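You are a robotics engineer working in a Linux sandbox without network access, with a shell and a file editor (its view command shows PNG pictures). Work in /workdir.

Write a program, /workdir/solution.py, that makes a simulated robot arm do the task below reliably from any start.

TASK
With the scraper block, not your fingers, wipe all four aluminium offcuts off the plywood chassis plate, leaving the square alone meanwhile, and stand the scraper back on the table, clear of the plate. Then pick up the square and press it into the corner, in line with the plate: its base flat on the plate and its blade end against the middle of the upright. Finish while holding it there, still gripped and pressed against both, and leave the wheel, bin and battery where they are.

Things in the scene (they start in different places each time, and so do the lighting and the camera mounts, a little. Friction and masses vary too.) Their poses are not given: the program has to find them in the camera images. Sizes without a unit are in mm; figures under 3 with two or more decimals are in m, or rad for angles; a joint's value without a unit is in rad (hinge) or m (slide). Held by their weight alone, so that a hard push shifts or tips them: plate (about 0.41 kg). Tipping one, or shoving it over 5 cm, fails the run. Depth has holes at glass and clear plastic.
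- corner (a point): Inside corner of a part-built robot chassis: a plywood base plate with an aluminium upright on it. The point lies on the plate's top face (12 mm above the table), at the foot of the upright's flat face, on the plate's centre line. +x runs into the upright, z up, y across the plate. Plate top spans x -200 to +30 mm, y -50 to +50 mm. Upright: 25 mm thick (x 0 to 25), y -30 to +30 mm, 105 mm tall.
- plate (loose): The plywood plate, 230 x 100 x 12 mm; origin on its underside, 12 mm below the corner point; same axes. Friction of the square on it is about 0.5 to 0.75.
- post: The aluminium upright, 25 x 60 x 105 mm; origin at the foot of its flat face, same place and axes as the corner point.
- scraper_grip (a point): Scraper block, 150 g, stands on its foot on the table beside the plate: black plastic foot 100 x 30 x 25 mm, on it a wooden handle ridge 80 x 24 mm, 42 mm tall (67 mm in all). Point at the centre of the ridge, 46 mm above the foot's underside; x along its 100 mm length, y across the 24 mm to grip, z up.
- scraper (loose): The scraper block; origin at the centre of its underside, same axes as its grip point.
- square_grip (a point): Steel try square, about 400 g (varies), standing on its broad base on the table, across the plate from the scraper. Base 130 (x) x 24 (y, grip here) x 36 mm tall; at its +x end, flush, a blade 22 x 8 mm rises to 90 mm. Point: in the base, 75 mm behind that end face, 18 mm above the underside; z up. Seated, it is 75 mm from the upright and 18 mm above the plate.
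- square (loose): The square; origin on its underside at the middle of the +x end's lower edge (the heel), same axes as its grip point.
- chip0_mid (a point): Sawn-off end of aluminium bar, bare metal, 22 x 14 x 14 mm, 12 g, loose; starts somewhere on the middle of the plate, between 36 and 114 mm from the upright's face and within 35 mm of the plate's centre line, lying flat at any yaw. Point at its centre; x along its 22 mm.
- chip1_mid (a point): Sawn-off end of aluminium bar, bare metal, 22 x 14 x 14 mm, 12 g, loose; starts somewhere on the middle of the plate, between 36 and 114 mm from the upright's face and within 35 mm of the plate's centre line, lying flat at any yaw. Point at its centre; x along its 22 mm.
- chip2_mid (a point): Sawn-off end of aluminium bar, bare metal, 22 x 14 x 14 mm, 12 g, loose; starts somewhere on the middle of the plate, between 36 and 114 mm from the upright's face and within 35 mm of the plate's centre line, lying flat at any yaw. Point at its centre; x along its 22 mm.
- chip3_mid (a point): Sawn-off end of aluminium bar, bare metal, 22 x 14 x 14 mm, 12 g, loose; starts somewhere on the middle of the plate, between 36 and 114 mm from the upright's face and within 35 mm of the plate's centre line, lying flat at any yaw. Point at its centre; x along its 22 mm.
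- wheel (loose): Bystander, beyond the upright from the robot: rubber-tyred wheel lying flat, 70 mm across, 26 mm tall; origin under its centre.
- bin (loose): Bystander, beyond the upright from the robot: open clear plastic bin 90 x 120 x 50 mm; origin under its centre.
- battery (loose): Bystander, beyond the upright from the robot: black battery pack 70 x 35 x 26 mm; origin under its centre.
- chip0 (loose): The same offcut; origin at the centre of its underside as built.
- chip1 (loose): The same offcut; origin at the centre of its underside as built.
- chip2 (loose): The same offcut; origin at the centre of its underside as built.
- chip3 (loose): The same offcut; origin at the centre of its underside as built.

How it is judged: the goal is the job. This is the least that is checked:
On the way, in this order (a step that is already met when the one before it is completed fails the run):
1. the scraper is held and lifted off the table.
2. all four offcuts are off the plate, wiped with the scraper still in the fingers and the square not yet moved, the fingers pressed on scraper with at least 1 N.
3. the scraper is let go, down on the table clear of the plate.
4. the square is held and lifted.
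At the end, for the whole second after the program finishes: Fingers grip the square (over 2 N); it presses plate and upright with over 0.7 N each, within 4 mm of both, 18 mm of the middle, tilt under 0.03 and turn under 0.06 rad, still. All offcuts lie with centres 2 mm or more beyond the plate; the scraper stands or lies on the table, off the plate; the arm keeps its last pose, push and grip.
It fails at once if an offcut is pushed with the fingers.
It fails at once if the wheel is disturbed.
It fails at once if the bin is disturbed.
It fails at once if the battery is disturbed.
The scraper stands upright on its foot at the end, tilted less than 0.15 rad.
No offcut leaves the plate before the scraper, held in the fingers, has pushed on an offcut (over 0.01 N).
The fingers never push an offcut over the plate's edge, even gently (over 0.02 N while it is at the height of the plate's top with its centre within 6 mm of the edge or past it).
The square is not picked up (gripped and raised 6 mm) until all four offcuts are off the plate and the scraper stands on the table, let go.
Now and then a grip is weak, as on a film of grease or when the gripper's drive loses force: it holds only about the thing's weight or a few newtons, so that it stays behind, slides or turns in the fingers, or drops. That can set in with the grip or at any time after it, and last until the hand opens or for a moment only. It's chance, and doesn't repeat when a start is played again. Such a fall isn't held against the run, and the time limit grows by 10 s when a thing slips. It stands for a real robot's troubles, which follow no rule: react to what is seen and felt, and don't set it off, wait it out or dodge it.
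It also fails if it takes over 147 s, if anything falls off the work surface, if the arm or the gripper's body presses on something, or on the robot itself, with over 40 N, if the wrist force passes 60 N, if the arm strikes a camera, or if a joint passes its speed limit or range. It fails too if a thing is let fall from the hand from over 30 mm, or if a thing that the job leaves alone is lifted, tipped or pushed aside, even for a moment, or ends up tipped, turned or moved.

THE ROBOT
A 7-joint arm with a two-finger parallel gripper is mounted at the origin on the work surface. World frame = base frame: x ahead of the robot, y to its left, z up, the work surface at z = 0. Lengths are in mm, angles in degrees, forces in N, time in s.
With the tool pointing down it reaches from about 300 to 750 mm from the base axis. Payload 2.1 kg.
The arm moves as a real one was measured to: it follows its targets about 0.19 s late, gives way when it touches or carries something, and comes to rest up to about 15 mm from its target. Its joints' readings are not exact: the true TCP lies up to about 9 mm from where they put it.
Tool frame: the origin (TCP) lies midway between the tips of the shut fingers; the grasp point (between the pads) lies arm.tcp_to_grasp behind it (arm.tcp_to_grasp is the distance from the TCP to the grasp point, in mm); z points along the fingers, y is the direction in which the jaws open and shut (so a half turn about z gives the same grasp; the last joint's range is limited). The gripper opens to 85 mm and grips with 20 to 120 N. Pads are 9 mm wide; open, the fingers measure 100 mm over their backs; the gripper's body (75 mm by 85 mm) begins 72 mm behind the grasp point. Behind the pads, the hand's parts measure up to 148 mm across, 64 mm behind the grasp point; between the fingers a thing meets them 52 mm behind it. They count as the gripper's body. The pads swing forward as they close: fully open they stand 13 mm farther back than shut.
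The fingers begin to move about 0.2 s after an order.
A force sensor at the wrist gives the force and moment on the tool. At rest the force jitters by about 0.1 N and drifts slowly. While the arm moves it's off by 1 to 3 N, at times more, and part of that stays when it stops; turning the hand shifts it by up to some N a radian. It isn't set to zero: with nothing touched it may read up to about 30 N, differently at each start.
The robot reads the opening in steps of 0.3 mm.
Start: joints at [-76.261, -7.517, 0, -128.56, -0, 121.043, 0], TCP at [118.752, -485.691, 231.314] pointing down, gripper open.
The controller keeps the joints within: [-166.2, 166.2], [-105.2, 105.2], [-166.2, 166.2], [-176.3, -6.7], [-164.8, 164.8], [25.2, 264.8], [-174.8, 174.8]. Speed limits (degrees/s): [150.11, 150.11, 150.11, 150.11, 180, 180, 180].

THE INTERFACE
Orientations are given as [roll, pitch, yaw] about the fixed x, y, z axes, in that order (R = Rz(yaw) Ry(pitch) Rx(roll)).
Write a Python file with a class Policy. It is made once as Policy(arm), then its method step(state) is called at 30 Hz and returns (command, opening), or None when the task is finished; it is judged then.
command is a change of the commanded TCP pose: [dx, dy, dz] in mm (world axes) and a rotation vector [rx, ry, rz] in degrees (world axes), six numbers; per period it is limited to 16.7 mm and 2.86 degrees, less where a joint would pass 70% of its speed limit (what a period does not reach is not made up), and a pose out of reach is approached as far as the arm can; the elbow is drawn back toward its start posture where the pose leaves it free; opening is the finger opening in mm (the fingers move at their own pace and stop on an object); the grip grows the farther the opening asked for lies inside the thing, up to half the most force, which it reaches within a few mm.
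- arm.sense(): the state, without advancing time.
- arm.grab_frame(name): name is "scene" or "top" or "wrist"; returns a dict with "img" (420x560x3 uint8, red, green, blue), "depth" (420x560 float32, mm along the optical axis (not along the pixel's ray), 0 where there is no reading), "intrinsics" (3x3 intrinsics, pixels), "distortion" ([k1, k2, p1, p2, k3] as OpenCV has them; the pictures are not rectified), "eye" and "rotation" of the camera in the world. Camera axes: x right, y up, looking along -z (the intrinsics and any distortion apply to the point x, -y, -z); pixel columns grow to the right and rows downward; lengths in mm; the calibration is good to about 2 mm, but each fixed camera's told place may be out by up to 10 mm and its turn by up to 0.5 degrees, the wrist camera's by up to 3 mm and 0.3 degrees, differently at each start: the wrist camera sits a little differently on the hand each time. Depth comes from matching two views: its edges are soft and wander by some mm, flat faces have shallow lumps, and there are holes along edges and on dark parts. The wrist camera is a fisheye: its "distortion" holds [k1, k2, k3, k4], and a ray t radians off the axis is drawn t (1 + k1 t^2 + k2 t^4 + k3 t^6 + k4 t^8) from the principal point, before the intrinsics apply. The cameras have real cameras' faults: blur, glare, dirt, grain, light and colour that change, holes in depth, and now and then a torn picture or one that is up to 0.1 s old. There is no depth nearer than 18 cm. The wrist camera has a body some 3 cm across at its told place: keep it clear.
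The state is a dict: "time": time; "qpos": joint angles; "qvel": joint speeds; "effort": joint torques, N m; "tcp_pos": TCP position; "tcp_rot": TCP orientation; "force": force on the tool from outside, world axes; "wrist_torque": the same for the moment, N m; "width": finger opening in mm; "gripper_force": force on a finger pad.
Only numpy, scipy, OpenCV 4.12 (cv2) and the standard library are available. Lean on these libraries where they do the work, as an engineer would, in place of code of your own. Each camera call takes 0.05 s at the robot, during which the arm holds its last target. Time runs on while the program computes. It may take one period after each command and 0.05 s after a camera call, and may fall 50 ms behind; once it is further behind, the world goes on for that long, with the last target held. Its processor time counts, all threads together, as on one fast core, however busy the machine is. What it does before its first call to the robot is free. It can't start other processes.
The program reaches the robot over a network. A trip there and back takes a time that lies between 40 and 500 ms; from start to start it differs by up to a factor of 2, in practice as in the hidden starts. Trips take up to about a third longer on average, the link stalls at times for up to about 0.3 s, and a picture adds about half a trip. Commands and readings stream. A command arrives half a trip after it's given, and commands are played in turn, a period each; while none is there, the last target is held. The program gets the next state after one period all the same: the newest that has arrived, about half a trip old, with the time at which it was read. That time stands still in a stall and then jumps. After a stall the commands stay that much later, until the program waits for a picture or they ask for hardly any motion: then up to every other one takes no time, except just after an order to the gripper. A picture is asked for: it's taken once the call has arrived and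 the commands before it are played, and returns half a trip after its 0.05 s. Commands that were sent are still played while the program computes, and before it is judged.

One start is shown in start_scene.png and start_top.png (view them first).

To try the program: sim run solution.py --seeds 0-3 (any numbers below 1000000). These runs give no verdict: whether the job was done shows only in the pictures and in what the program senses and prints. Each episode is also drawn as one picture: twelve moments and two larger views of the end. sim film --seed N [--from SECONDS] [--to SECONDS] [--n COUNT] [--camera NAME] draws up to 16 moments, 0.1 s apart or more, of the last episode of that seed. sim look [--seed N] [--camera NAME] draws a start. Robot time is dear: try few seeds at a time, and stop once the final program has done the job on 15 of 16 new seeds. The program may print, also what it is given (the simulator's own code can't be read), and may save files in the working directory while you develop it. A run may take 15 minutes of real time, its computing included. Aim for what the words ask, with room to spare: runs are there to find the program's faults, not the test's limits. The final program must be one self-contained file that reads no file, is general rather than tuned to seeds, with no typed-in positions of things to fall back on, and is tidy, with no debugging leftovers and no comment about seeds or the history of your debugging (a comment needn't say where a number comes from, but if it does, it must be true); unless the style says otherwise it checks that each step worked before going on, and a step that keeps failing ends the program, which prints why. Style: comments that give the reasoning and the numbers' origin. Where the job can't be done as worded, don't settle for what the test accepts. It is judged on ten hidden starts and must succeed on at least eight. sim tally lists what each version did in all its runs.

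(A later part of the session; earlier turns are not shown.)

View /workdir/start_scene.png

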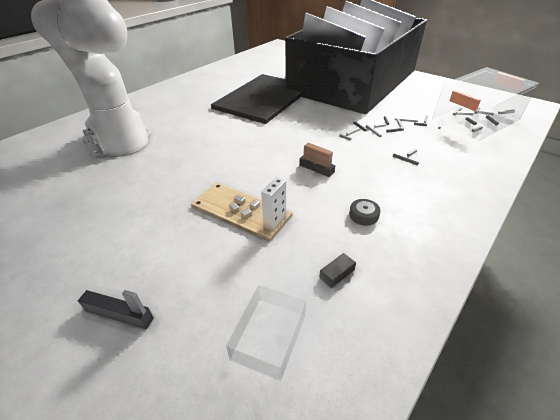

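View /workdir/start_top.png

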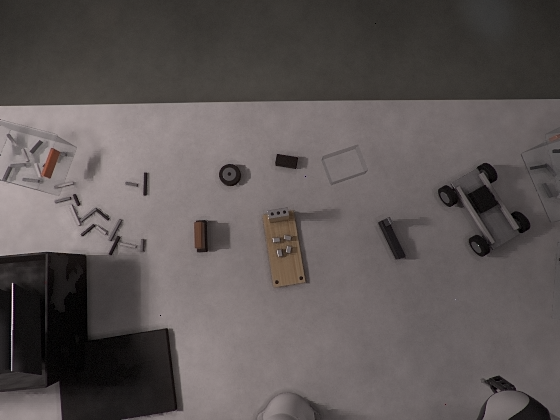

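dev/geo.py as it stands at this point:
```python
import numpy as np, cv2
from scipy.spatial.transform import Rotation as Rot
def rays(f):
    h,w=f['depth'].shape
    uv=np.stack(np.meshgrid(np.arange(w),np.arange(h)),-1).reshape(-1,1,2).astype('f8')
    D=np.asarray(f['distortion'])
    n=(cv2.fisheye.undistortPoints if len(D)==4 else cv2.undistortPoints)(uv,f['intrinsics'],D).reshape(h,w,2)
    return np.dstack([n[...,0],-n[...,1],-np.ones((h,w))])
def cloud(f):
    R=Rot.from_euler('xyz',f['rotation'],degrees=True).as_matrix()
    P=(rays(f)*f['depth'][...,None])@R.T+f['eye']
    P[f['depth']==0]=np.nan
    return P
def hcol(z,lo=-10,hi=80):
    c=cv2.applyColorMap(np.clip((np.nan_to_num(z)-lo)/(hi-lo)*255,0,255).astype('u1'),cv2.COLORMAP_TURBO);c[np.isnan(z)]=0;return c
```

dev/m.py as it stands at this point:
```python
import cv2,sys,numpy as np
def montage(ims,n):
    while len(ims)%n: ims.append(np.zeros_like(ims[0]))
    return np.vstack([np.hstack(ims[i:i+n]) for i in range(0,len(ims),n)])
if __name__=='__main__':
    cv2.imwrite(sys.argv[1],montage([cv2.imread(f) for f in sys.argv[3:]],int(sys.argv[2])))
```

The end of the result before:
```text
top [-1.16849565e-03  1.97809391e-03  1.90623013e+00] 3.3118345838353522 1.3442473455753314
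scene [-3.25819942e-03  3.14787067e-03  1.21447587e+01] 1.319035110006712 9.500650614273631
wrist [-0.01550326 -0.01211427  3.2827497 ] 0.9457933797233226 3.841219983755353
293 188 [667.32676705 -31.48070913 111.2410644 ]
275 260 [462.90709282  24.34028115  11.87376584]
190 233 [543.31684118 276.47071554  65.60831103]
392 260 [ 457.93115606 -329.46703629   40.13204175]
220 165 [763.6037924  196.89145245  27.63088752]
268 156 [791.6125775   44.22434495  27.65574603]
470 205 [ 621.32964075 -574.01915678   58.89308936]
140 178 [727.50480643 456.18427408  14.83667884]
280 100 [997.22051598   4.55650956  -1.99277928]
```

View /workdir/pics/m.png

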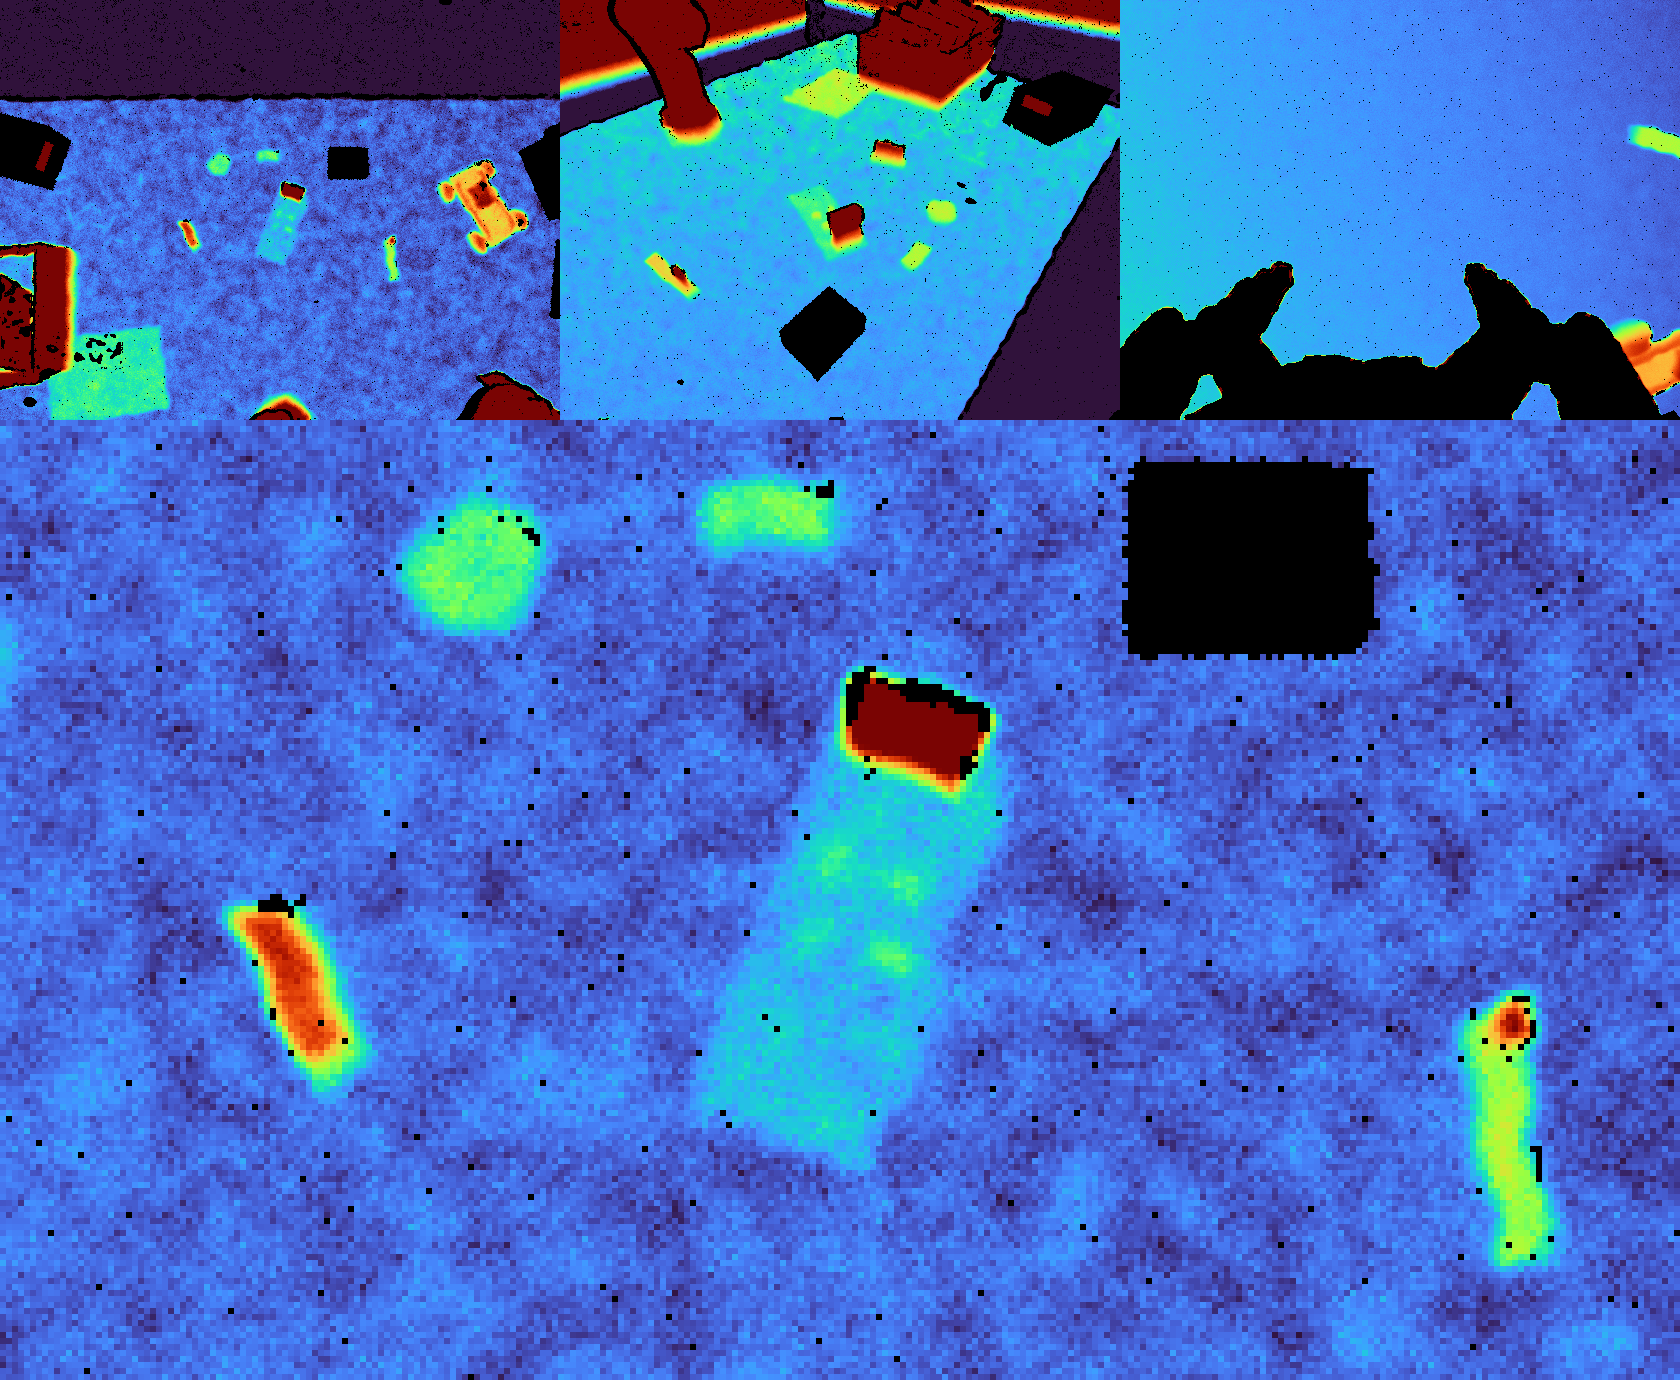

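```bash
cd /workdir; cat > dev/exp1.py <<'E'
import numpy as np, cv2, pickle, os, time
from scipy.spatial.transform import Rotation as Rot
from scipy import ndimage
PLATE=[(-200,30,-50,50,0,12),(0,25,-30,30,12,117)]
SCRAPER=[(-50,50,-15,15,0,25),(-40,40,-12,12,25,67)]
SQUARE=[(-130,0,-12,12,0,36),(-22,0,-4,4,36,90)]
def rays(f):
    h,w=f['depth'].shape
    uv=np.stack(np.meshgrid(np.arange(w),np.arange(h)),-1).reshape(-1,1,2).astype('f8')
    D=np.asarray(f['distortion'])
    n=(cv2.fisheye.undistortPoints if len(D)==4 else cv2.undistortPoints)(uv,f['intrinsics'],D).reshape(h,w,2)
    return np.dstack([n[...,0],-n[...,1],-np.ones((h,w))])
def cloud(f):
    R=Rot.from_euler('xyz',f['rotation'],degrees=True).as_matrix()
    P=(rays(f)*f['depth'][...,None])@R.T+f['eye']
    return P[f['depth']>0]
def coarse(f):
    P=cloud(f); c=4.;lo=np.array([200,-560]);n=(175,280)
    ij=((P[:,:2]-lo)/c).round().astype(int);ok=(ij>=0).all(1)&(ij<n).all(1)
    P=P[ok];ij=ij[ok];P[:,2]-=np.median(P[:,2])
    H=np.full(n,-99.,'f4');np.maximum.at(H,tuple(ij.T),P[:,2].astype('f4'))
    H=H[tuple(ndimage.distance_transform_edt(H<-50,return_distances=False,return_indices=True))]
    H=cv2.GaussianBlur(np.clip(H,-10,125),(0,0),1)
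    out={}
    for name,B in(('plate',PLATE),('scraper',SCRAPER),('square',SQUARE)):
        cx=(B[0][0]+B[0][1])/2;r=int((np.hypot(B[0][1]-cx,B[0][3])+15)/c)
        g=np.mgrid[-r:r+1,-r:r+1]*c;best=(1e99,)
        for a in np.radians(np.arange(-90,90,5)):
            x=g[0]*np.cos(a)+g[1]*np.sin(a)+cx;y=-g[0]*np.sin(a)+g[1]*np.cos(a)
            T=np.zeros(x.shape,'f4')
            for b in B:T[(x>b[0])&(x<b[1])&(y>b[2])&(y<b[3])]=b[5]
            T=cv2.GaussianBlur(T,(0,0),1.3)
            S=cv2.matchTemplate(H,T,cv2.TM_SQDIFF)/(T**2).sum()
            v,_,l,_=cv2.minMaxLoc(S)
            if v<best[0]:best=(v,lo+(np.array(l[::-1])+r)*c-cx*np.array([np.cos(a),np.sin(a)]),a)
        out[name]=best
    return out
def down(yaw): return Rot.from_euler('xyz',[np.pi,0,yaw])
class Policy:
    def __init__(s,arm):
        s.arm=arm;s.g=s.run();s.log=[];s.frames=[];s.open=85.;s.tag=''
    def step(s,st):
        s.st=st
        r=next(s.g,None)
        if r is None:
            i=len([f for f in os.listdir('data') if f.startswith('e1_')])
            pickle.dump((s.log,s.frames),open(f'data/e1_{i}.pkl','wb'))
        else: s.log.append(dict(st,cp=s.cp.copy(),cr=s.cr.as_euler('xyz',degrees=True),op=s.open,tag=s.tag))
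        return r
    def send(s,p,r):
        d=np.r_[p-s.cp,(r*s.cr.inv()).as_rotvec(degrees=True)];s.cp=np.array(p,float);s.cr=r
        return d,s.open
    def move(s,p,r=None,v=250):
        r=s.cr if r is None else r
        p0,r0=s.cp,s.cr;p=np.array(p,float);w=(r*r0.inv()).as_rotvec()
        n=int(30*1.5*max(np.linalg.norm(p-p0)/v,np.linalg.norm(w)/1.0,.2))
        for k in range(1,n+1):
            u=k/n;u=u*u*(3-2*u)
            yield s.send(p0+(p-p0)*u,Rot.from_rotvec(w*u)*r0)
    def wait(s,t):
        for _ in range(int(t*30)):yield s.send(s.cp,s.cr)
    def settle(s,p,r,t=1.5):
        for _ in range(int(t*30)):
            e=p-s.st['tcp_pos'];w=(r*Rot.from_euler('xyz',s.st['tcp_rot'],degrees=True).inv()).as_rotvec()
            yield s.send(s.cp+e*.05,Rot.from_rotvec(w*.05)*s.cr)
    def grab(s,n,tag):
        t=s.st['time'];f=s.arm.grab_frame(n);st=s.arm.sense();s.frames.append((tag,n,f,st));print(tag,n,t,st['time']);return f
    def run(s):
        s.cp=s.st['tcp_pos'].copy();s.cr=Rot.from_euler('xyz',s.st['tcp_rot'],degrees=True)
        o=coarse(s.grab('top','start'));print(o);s.o=o
        yield from s.wait(.1)
        for name,cx in(('square',-65),('plate',-75),('scraper',0)):
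            _,p,a=o[name];ex=np.array([np.cos(a),np.sin(a)]);c=p+cx*ex
            s.tag=name
            yield from s.move([*(c+20*ex),170],down(a),400);yield from s.wait(1);s.grab('wrist',name);yield from s.wait(.2)
            s.tag=name+'2'
            yield from s.move([*(c+(0 if name=='plate' else 30)*ex),110]);yield from s.wait(.6);yield from s.settle(s.cp.copy(),s.cr);s.grab('wrist',name+'2')
            yield from s.move([*c,170])
        s.tag='grip';s.open=70
        yield from s.move([*c,35],v=120);yield from s.wait(.6);yield from s.settle(np.r_[c,35],down(a));s.grab('wrist','pre')
        s.open=0;yield from s.wait(2);s.grab('wrist','closed')
        s.tag='lift'
        yield from s.move(s.cp+[0,0,30],v=80);yield from s.wait(1);s.grab('wrist','lifted')
        s.tag='slow'
        for d in([0,-.5,0],[0,.5,0],[.2,0,0],[-.2,0,0]):
            for _ in range(60):yield s.send(s.cp+d,s.cr)
            yield from s.wait(.7)
        s.tag='press'
        f0=s.st['force'][2]
        for _ in range(250):
            yield s.send(s.cp+[0,0,-.3],s.cr)
            if s.st['force'][2]-f0>10:break
        yield from s.wait(1.5);s.grab('wrist','pressed')
        s.tag='side'
        for d in([.1,0,0],[-.1,0,0]):
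            for _ in range(60):yield s.send(s.cp+d,s.cr)
            yield from s.wait(1)
        s.tag='unpress'
        for _ in range(60):yield s.send(s.cp+[0,0,.2],s.cr)
        s.open=85;yield from s.wait(1.5)
if __name__=='__main__':
    st,d=pickle.load(open('data/s0_0.pkl','rb'));t=time.time();print(coarse(d['top']),time.time()-t)
E
python3 dev/exp1.py && sim run dev/exp1.py --seeds 0-0
```

```text
{'plate': (0.27812719345092773, array([535.92255225, 294.9638381 ]), np.float64(-1.1344640137963142)), 'scraper': (0.10625284910202026, array([544., 288.]), np.float64(0.4363323129985824)), 'square': (0.1650330126285553, array([ 528.75265538, -326.33487672]), np.float64(0.08726646259971647))} 0.13335537910461426
seed 0: ran (65.45 s, 0.14 s of it while the program computed)
  peaks (forces smoothed over 0.04 s; joint_speed as a share of its limit): {'wrist_N': 12.45, 'joint_speed': 0.49}
  printed:
    start top 0.0 0.5333
    {'plate': (0.27812719345092773, array([535.92255225, 294.9638381 ]), np.float64(-1.1344640137963142)), 'scraper': (0.10625284910202026, array([544., 288.]), np.float64(0.4363323129985824)), 'square': (0.1650330126285553, array([ 528.75265538, -326.33487672]), np.float64(0.08726646259971647))}
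    square wrist 3.8583 4.8
    square2 wrist 7.475 8.375
    plate wrist 12.2333 13.1083
    plate2 wrist 15.7833 16.5833
    scraper wrist 20.275 21.1417
    scraper2 wrist 23.7917 24.7083
    pre wrist 28.975 29.9667
    closed wrist 31.8167 32.7917
    lifted wrist 34.3333 35.1167
    pressed wrist 53.25 54.1417
seed 0 drawn, picture: /workdir/pics/film_2_0.png
1 run
```

```bash
cd /workdir; python3 -c "import matplotlib; print(matplotlib.__version__)"; python3 - <<'E'
import sys;sys.path.insert(0,'dev')
from geo import *;import pickle
from m import montage
log,fr=pickle.load(open('data/e1_0.pkl','rb'))
ims=[]
for tag,n,f,st in fr[1:]:
    P=cloud(f);R=Rot.from_euler('xyz',st['tcp_rot'],degrees=True)
    m=(abs(P[...,2])<12);Q=P[m];A=np.c_[Q[:,:2]-st['tcp_pos'][:2],np.ones(len(Q))]
    for _ in range(3):
        c=np.linalg.lstsq(A,Q[:,2],rcond=None)[0];r=A@c-Q[:,2];k=abs(r)<2.5*r.std();A=A[k];Q=Q[k]
    print(tag,st['tcp_pos'].round(1),st['tcp_rot'].round(1),R.inv().apply(f['eye']-st['tcp_pos']).round(2),(R.inv()*Rot.from_euler('xyz',f['rotation'],degrees=True)).as_euler('xyz',degrees=True).round(2),c.round(4),r.std().round(2),st['width'],st['gripper_force'])
    if tag in('square','square2','scraper2','pre','closed','lifted'):ims+= [f['img'][...,::-1],hcol(P[...,2])]
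cv2.imwrite('pics/m.png',montage(ims,4))
E
```

View /workdir/pics/m.png

View /workdir/pics/film_2_0.png

```text
square [ 479.4 -327.3  168.1] [-179.8    0.3    4.2] [ -70.6   -11.33 -172.23] [ 1.6542e+02  3.0000e-02 -8.9970e+01] [-3.0000e-04 -2.0500e-02  7.4257e+00] 0.75 84.888 0.0
square2 [ 497.8 -333.1  109.6] [179.2  -0.2   5. ] [ -70.62  -11.35 -171.17] [ 1.6554e+02  6.0000e-02 -9.0010e+01] [ 1.0000e-03 -1.9700e-02  7.4066e+00] 0.68 84.888 0.0
plate [513.9 340.2 165. ] [-179.5   -0.7  -64.9] [ -70.15  -10.74 -172.57] [ 1.6556e+02 -6.0000e-02 -9.0170e+01] [ 0.0104 -0.0113  7.6356] 0.74 84.888 0.0
plate2 [507.3 368.6 111.2] [-179.1    0.4  -66. ] [ -70.37  -10.89 -170.36] [165.42  -0.21 -90.16] [ 0.0096 -0.0097  7.5845] 0.69 84.888 0.0
scraper [560.8 294.8 167.8] [-179.8   -0.8   24.2] [ -70.54  -11.22 -172.3 ] [ 1.655e+02  2.000e-02 -8.998e+01] [ 0.0165 -0.0133  7.9411] 0.75 84.888 0.0
scraper2 [576.4 303.3 110.8] [179.6  -0.6  25.8] [ -71.17  -11.21 -171.46] [ 1.6563e+02 -4.0000e-02 -8.9950e+01] [ 0.0168 -0.0128  7.8867] 0.69 84.888 0.0
pre [548.2 291.6  32.9] [-179.6   -0.8   24.9] [ -72.27  -10.96 -172.62] [ 1.656e+02 -1.300e-01 -9.007e+01] [ 0.0159 -0.0111  7.2331] 0.64 69.98400000000001 0.0
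closed [549.6 292.2  33.6] [-179.6   -0.9   24.9] [ -70.52  -11.22 -172.24] [ 1.655e+02 -7.000e-02 -9.002e+01] [ 0.0158 -0.0111  7.2404] 0.64 22.356 59.097561528931024
lifted [553.6 294.5  54.4] [-179.6   -0.9   24.9] [ -70.52  -11.2  -172.24] [ 1.655e+02 -7.000e-02 -9.002e+01] [ 0.016  -0.0114  7.4631] 0.66 22.356 58.83991842379487
pressed [552.4 291.   33.3] [-179.9   -0.3   25.2] [ -70.52  -11.21 -172.24] [ 1.655e+02 -7.000e-02 -9.002e+01] [ 0.0155 -0.0116  7.015 ] 0.64 22.356 60.321200420698915
Traceback (most recent call last):
  File "<string>", line 1, in <module>
    import matplotlib; print(matplotlib.__version__)
    ^^^^^^^^^^^^^^^^^
ModuleNotFoundError: No module named 'matplotlib'
```

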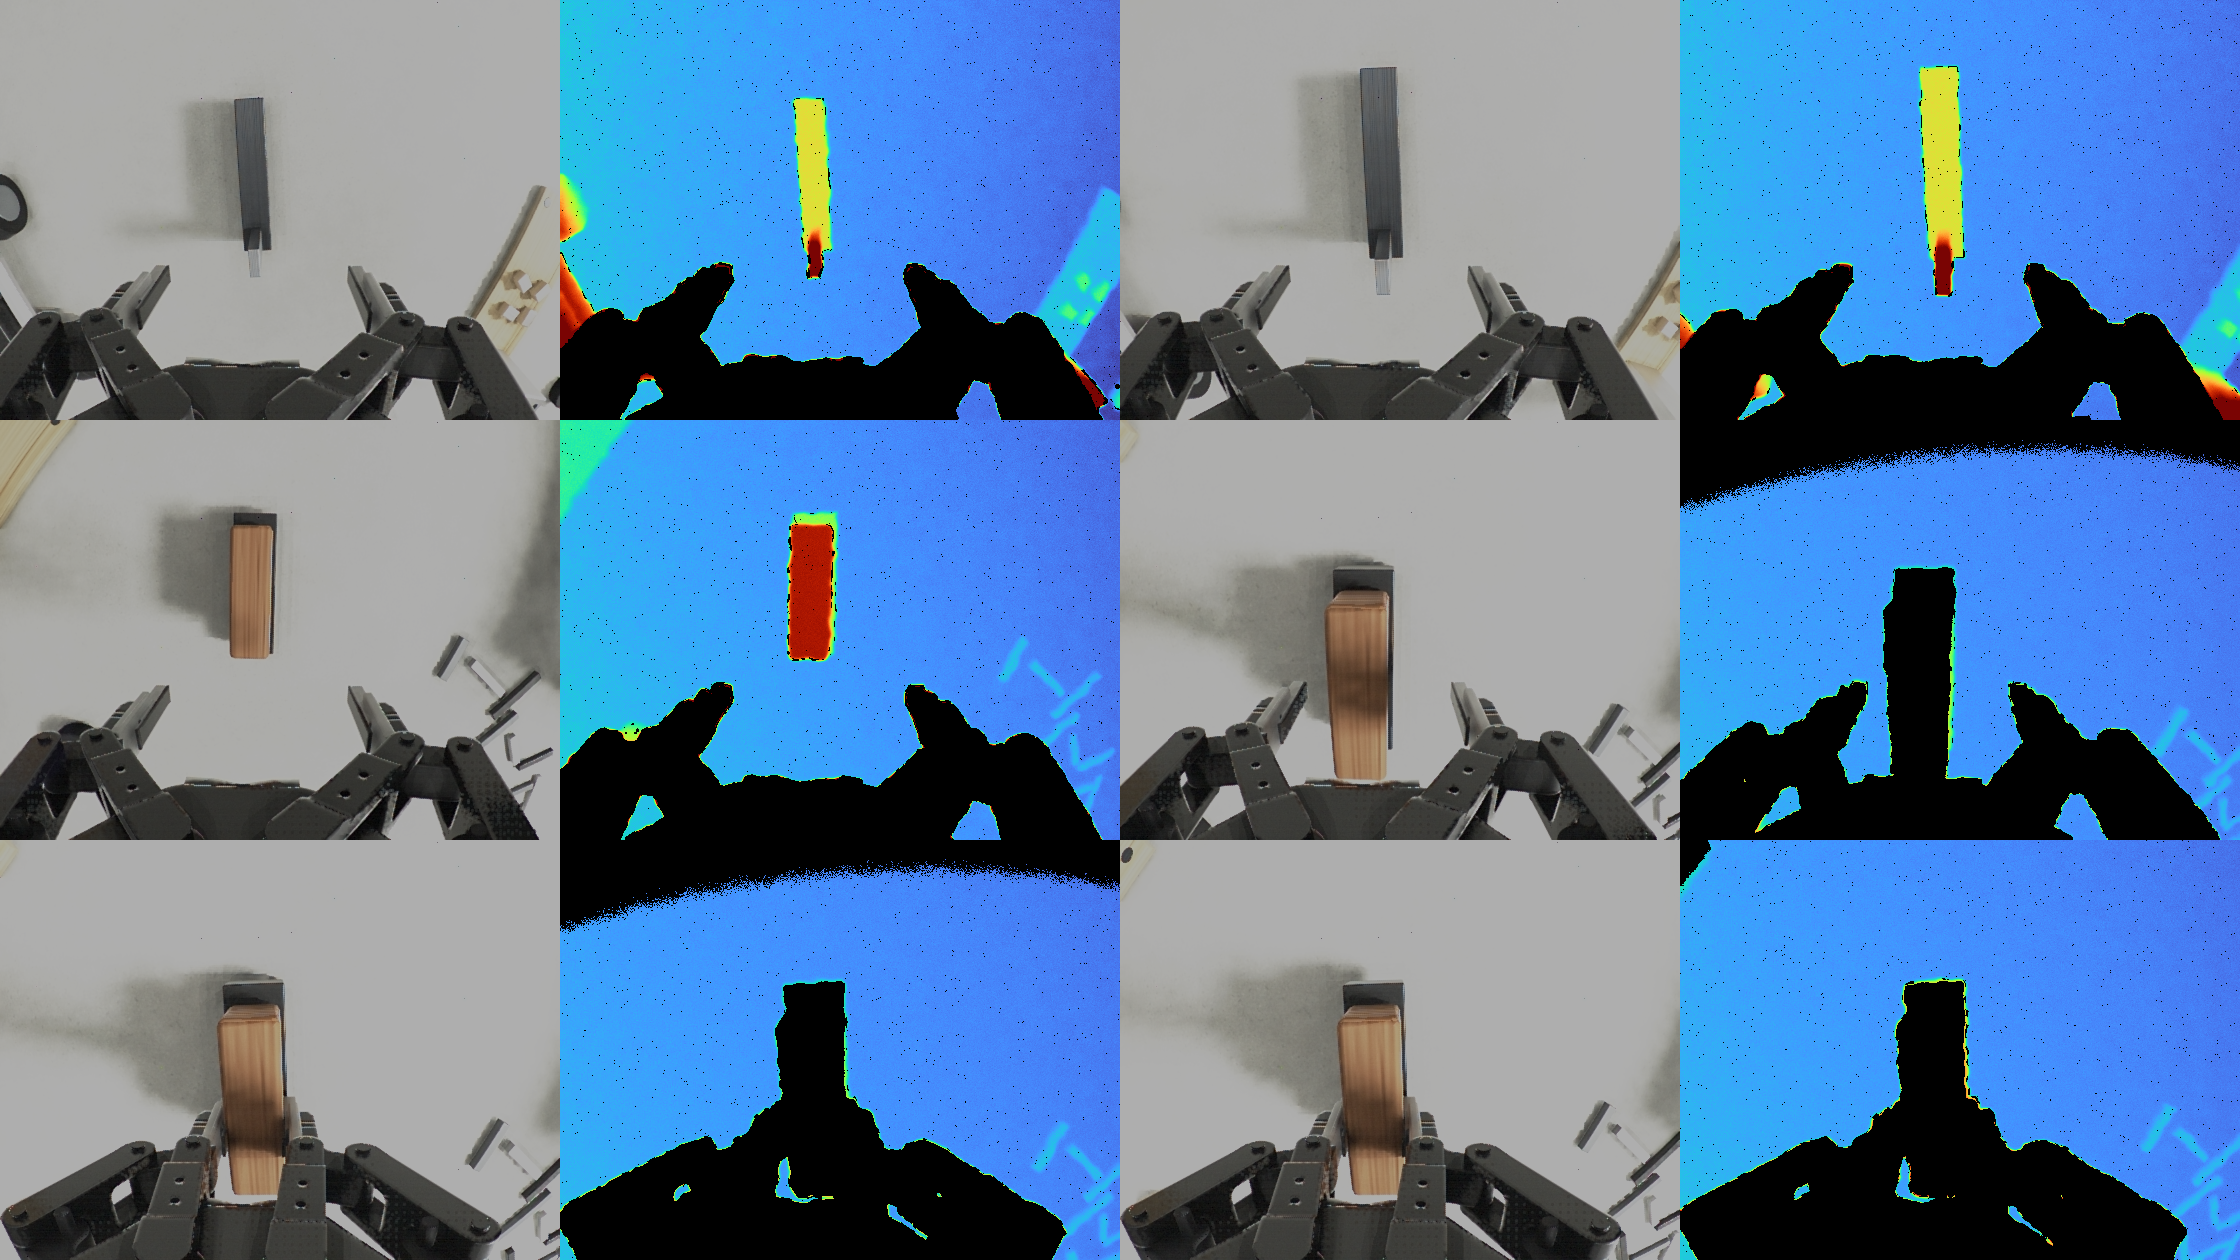

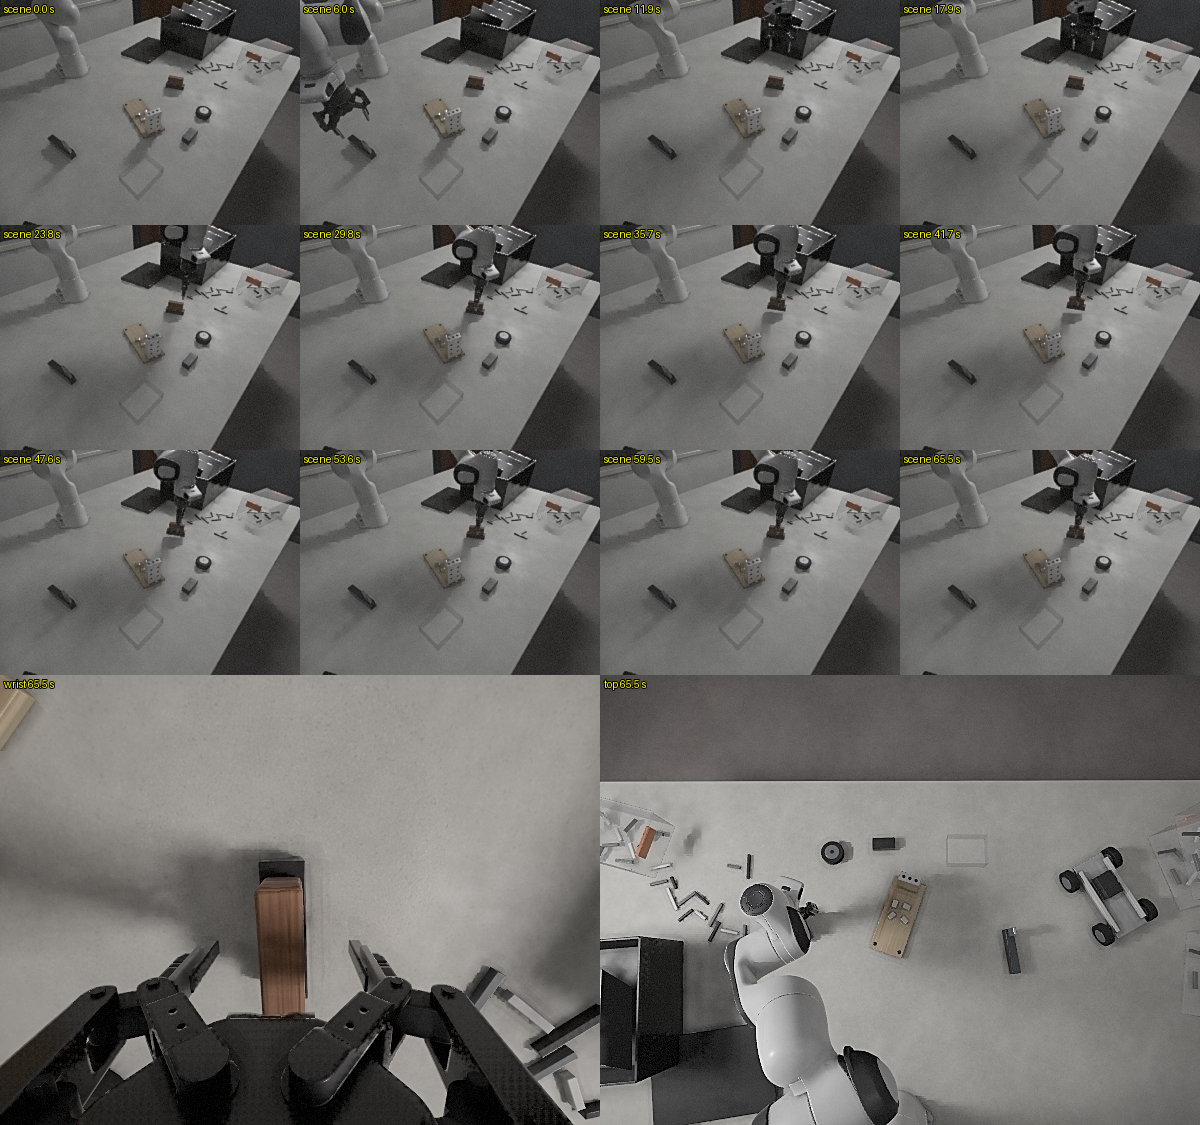

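```bash
cd /workdir; cat > dev/plot.py <<'E'
import numpy as np,cv2,pickle,sys
from scipy.spatial.transform import Rotation as Rot
def panel(t,Y,title,W=1800,H=220,marks=()):
    im=np.full((H,W,3),255,'u1');Y=np.array(Y).reshape(len(t),-1);lo,hi=np.nanmin(Y),np.nanmax(Y);hi+=1e-6+.05*(hi-lo);lo-=.05*(hi-lo)
    X=lambda a:(50+(a-t[0])/(t[-1]-t[0])*(W-55));Z=lambda a:(H-1-(a-lo)/(hi-lo)*(H-1))
    s=min(k for k in(.1,.2,.5,1,2,5,10,20,50,100,200) if (hi-lo)/k<10)
    for v in np.arange(np.ceil(lo/s)*s,hi,s):cv2.line(im,(50,int(Z(v))),(W,int(Z(v))),(220,)*3);cv2.putText(im,f'{v:.4g}'[:6] if abs(v)>1e-9 else '0',(2,int(Z(v))+4),0,.4,(0,0,0))
    for v in np.arange(np.ceil(t[0]),t[-1],1 if t[-1]-t[0]<45 else 5):cv2.line(im,(int(X(v)),0),(int(X(v)),H),(230,)*3);cv2.putText(im,f'{v:.0f}',(int(X(v)),H-3),0,.4,(0,0,0))
    for k in range(Y.shape[1]):cv2.polylines(im,[np.c_[X(t),Z(Y[:,k])].astype('i4')],0,[(0,0,220),(0,160,0),(220,0,0),(0,0,0)][k%4],1,cv2.LINE_AA)
    for i,(a,n) in enumerate(marks):cv2.line(im,(int(X(a)),0),(int(X(a)),H),(200,0,200));cv2.putText(im,n,(int(X(a))+2,28+12*(i%4)),0,.4,(200,0,200))
    cv2.putText(im,title,(55,14),0,.5,(0,0,0));cv2.line(im,(0,0),(W,0),(0,0,0));return im
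def plot(log,t0,t1,out='pics/p.png'):
    L=[l for l in log if t0<=l['time']<=t1];g=lambda k:np.array([l[k] for l in L]);t=g('time')
    marks=[(L[i]['time'],L[i]['tag']) for i in range(len(L)) if i==0 or L[i]['tag']!=L[i-1]['tag']]
    R=Rot.from_euler('xyz',g('tcp_rot'),degrees=True);C=Rot.from_euler('xyz',g('cr'),degrees=True)
    p=g('tcp_pos');P=[panel(t,p-p[0],f'pos-{p[0].round(1)}',marks=marks),panel(t,p[:,2].clip(0,70),'z')]
    P+=[panel(t,(g('cp')-p).clip(-25,25),'cmd-pos')]
    if 'gp' in L[0]:
        G=Rot.from_euler('xyz',g('gr'),degrees=True)
        P+=[panel(t,(p-g('gp')).clip(-8,8),'pos-goal'),panel(t,(R*G.inv()).as_rotvec(degrees=True).clip(-2,2),'rot-goal')]
    else:P+=[panel(t,(C*R.inv()).as_rotvec(degrees=True).clip(-4,4),'cmd-rot')]
    P+=[panel(t,g('force')-g('force')[0],'force',H=300),panel(t,g('wrist_torque')-g('wrist_torque')[0],'torque',H=150),panel(t,np.c_[g('width'),g('gripper_force')],'width,gf',H=120)]
    cv2.imwrite(out,np.vstack(P))
if __name__=='__main__':
    plot(pickle.load(open(sys.argv[1],'rb'))[0],float(sys.argv[2]),float(sys.argv[3]),*sys.argv[4:])
E
python3 dev/plot.py data/e1_0.pkl 0 30 pics/p.png; python3 dev/plot.py data/e1_0.pkl 29 66 pics/p2.png
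```

View /workdir/pics/p.png

View /workdir/pics/p2.png

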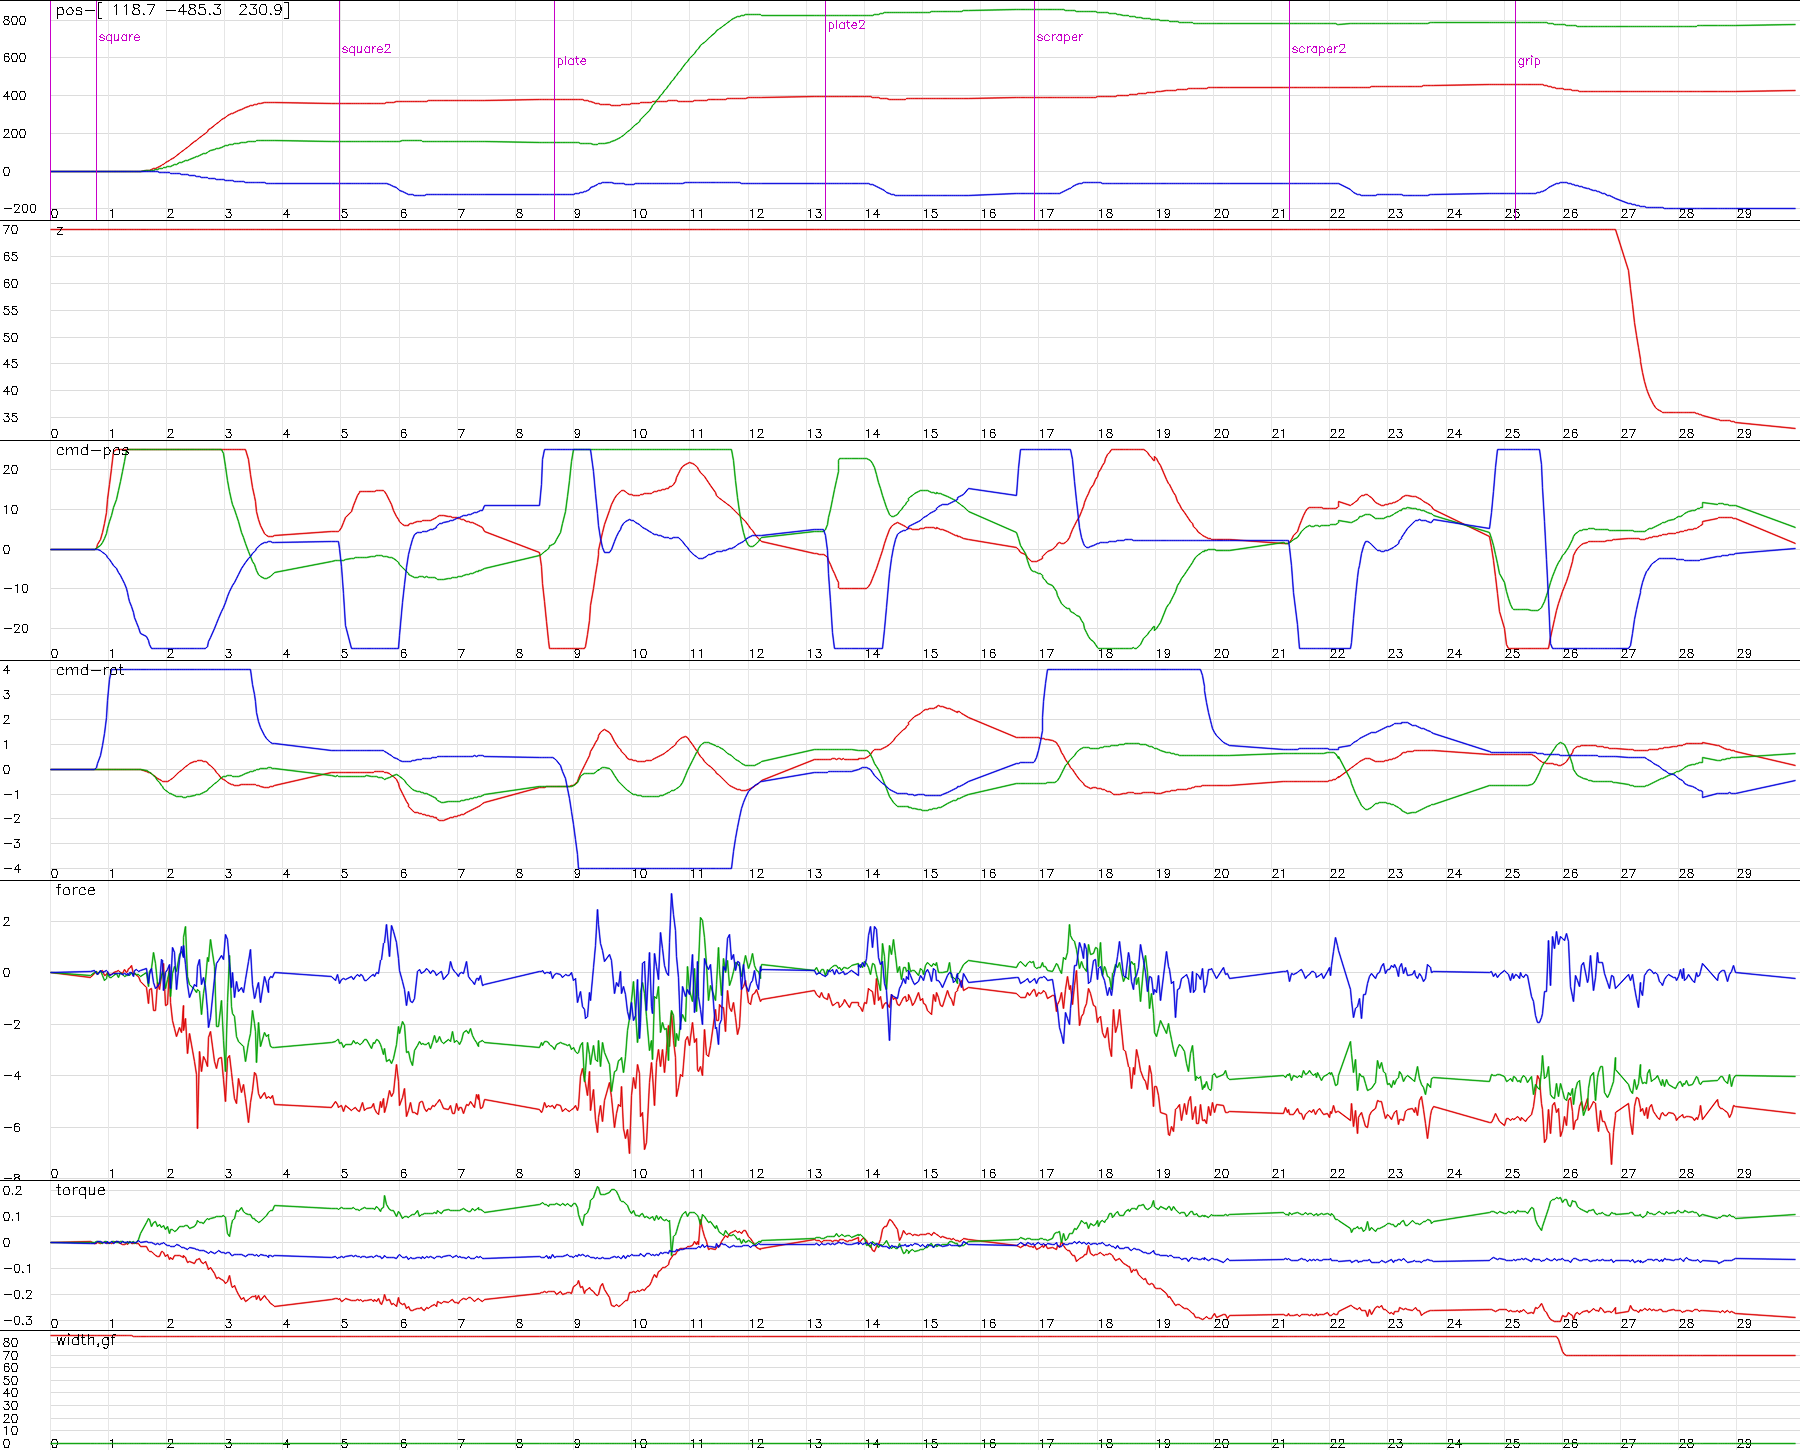

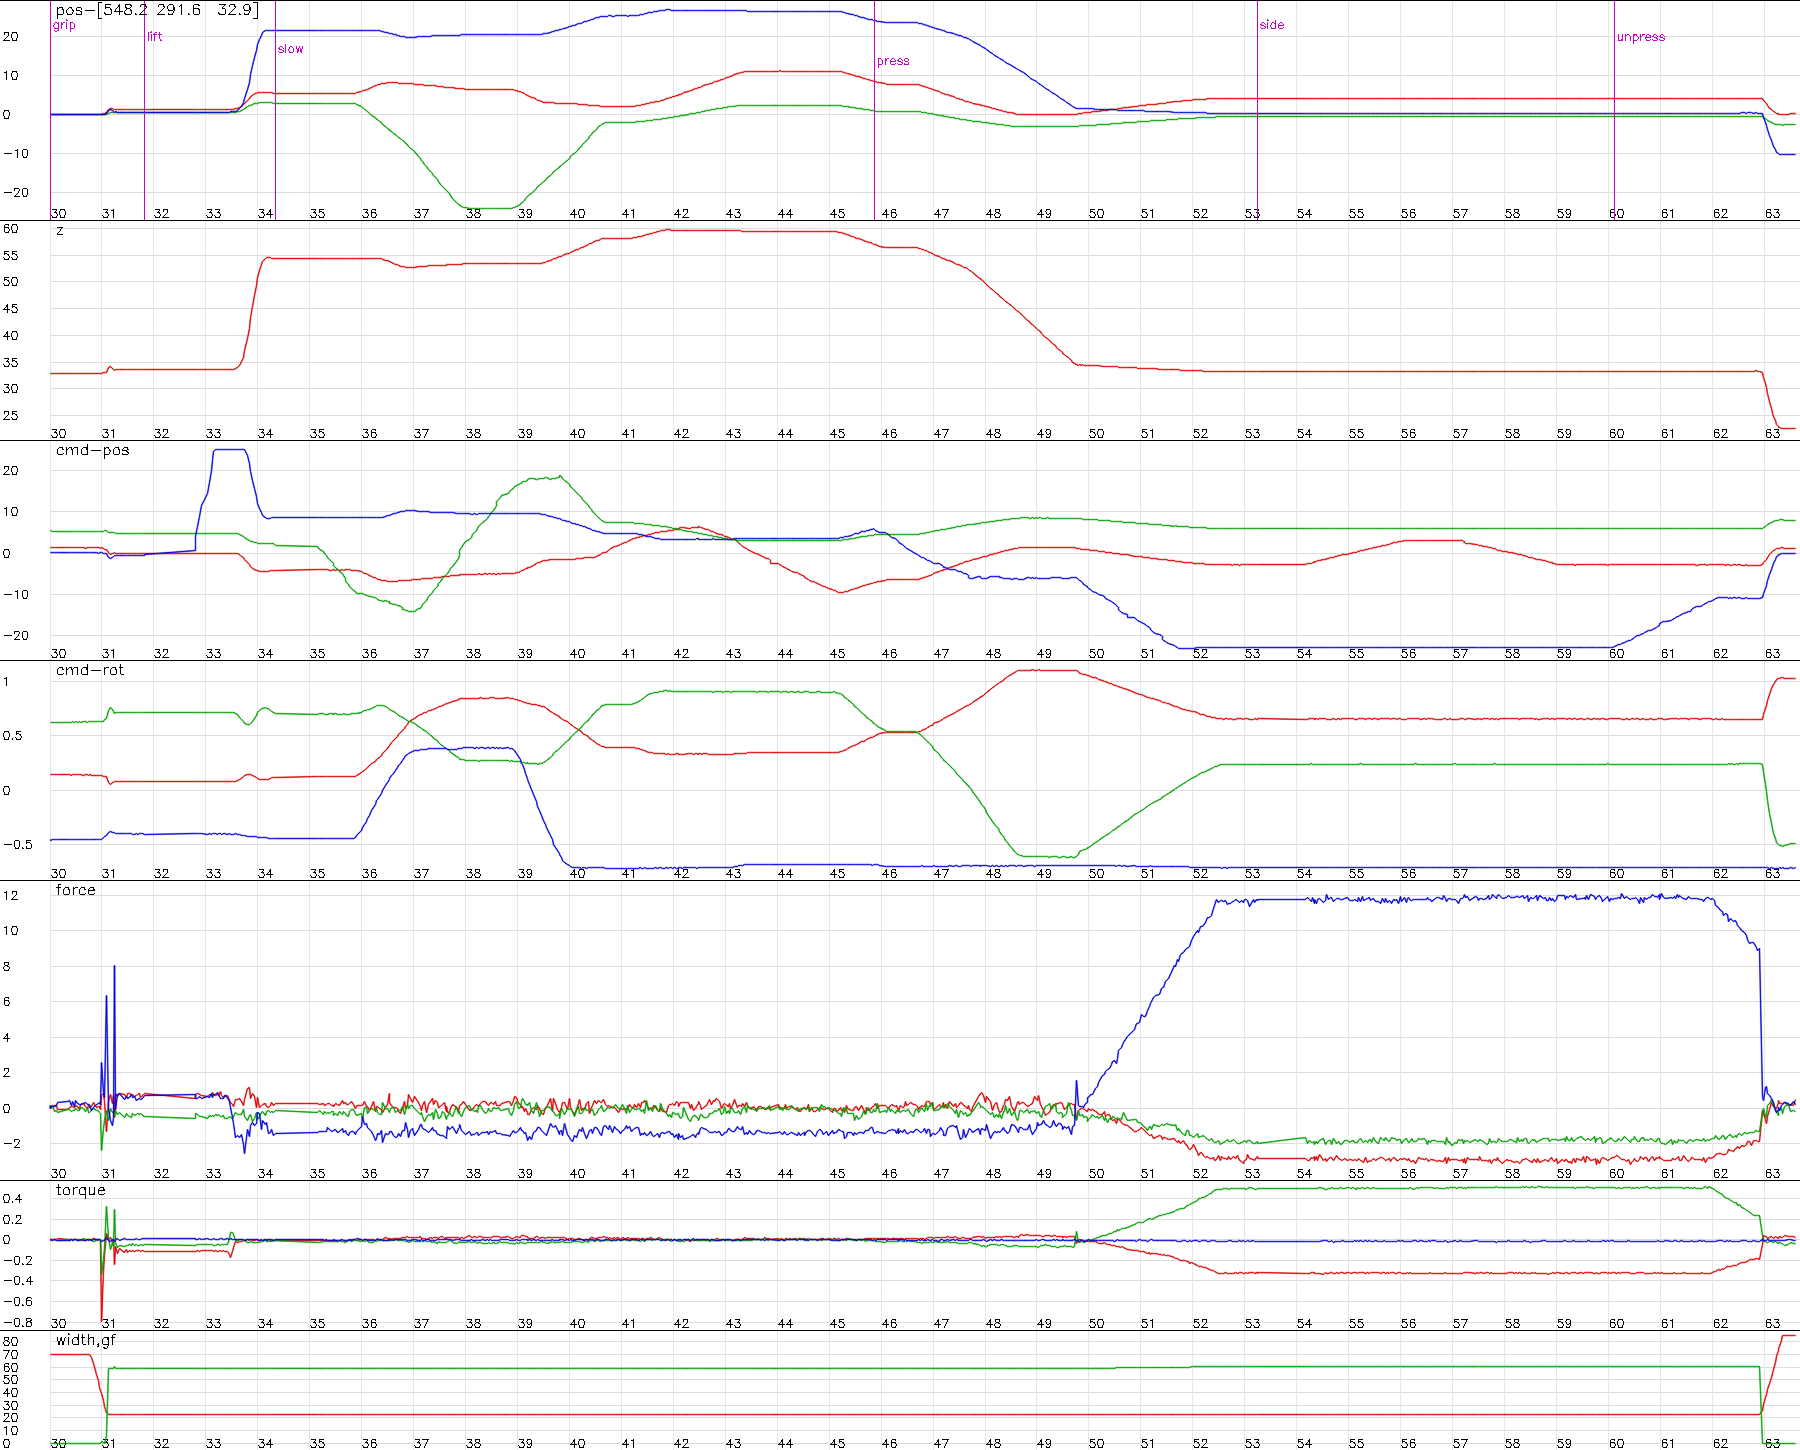

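```bash
cd /workdir; cat > dev/kin.py <<'E'
import numpy as np
from scipy.spatial.transform import Rotation as Rot
DH=[(0,333,0),(0,0,-90),(0,316,90),(82.5,0,90),(-82.5,384,-90),(0,0,90),(88,0,90)]
def chain(q):
    T=np.eye(4);o=[]
    for (a,d,al),th in zip(DH,q):
        ca,sa,c,s=np.cos(np.radians(al)),np.sin(np.radians(al)),np.cos(th),np.sin(th)
        T=T@np.array([[c,-s,0,a],[s*ca,c*ca,-sa,-d*sa],[s*sa,c*sa,ca,d*ca],[0,0,0,1]]);o.append(T)
    return np.array(o)
L=0
def fk(q):
    T=chain(q);p=T[-1,:3,3]+L*T[-1,:3,2]
    z=T[:,:3,2];return p,Rot.from_matrix(T[-1,:3,:3]),np.vstack([np.cross(z,p-T[:,:3,3]).T,z.T])
E
python3 - <<'E'
import sys;sys.path.insert(0,'dev')
from kin import *;import pickle
log,fr=pickle.load(open('data/e1_0.pkl','rb'))
for l in log[::200]:
    p,R,J=fk(np.radians(l['qpos']));print(R.inv().apply(l['tcp_pos']-p).round(2),(R.inv()*Rot.from_euler('xyz',l['tcp_rot'],degrees=True)).as_rotvec(degrees=True).round(2),l['qpos'].round(1))
print(np.diff([l['time'] for l in log[900:1000]]).round(3))
E
```

```text
[ -0.    -0.   298.43] [ 0.  0. -0.] [ -76.3   -7.5    0.  -128.6    0.   121.     0. ]
[  0.    -0.   298.43] [0. 0. 0.] [ -37.4   15.4    3.4 -116.7   -2.3  133.6  -37.5]
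[ -0.    -0.   298.43] [-0. -0.  0.] [  30.4   18.2    5.5 -109.9   -2.1  130.1  103.2]
[  0.    -0.   298.43] [0. 0. 0.] [  25.9   15.2    2.1 -109.8   -1.7  127.     3.1]
[  0.    -0.   298.43] [ 0. -0.  0.] [  26.8   26.4    1.2 -111.2   -0.2  138.5    3.1]
[ -0.    -0.   298.43] [ 0. -0.  0.] [ 2.740e+01  2.550e+01  4.000e-01 -1.118e+02 -1.000e-01  1.383e+02
  2.600e+00]
[ -0.    -0.   298.43] [ 0. -0.  0.] [ 2.740e+01  2.730e+01  4.000e-01 -1.111e+02 -1.000e-01  1.377e+02
  2.600e+00]
[ -0.    -0.   298.43] [ 0. -0.  0.] [ 2.740e+01  2.860e+01  4.000e-01 -1.111e+02 -1.000e-01  1.400e+02
  2.600e+00]
[  0.    -0.   298.43] [0. 0. 0.] [ 2.740e+01  2.860e+01  4.000e-01 -1.111e+02 -1.000e-01  1.400e+02
  2.600e+00]
[0.033 0.033 0.117 0.033 0.033 0.033 0.033 0.033 0.033 0.033 0.033 0.008
 0.033 0.033 0.033 0.008 0.033 0.033 0.033 0.058 0.033 0.033 0.042 0.033
 0.033 0.033 0.067 0.033 0.033 0.033 0.033 0.033 0.008 0.033 0.033 0.033
 0.05  0.033 0.033 0.042 0.033 0.033 0.033 0.025 0.033 0.033 0.033 0.033
 0.033 0.033 0.025 0.033 0.033 0.033 0.042 0.033 0.033 0.033 0.033 0.033
 0.033 0.017 0.017 0.033 0.033 0.033 0.058 0.033 0.042 0.033 0.033 0.033
 0.033 0.033 0.033 0.033 0.033 0.033 0.033 0.025 0.033 0.033 0.033 0.042
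 0.033 0.033 0.033 0.033 0.033 0.033 0.033 0.033 0.033 0.033 0.042 0.033
 0.033 0.025 0.033]
```

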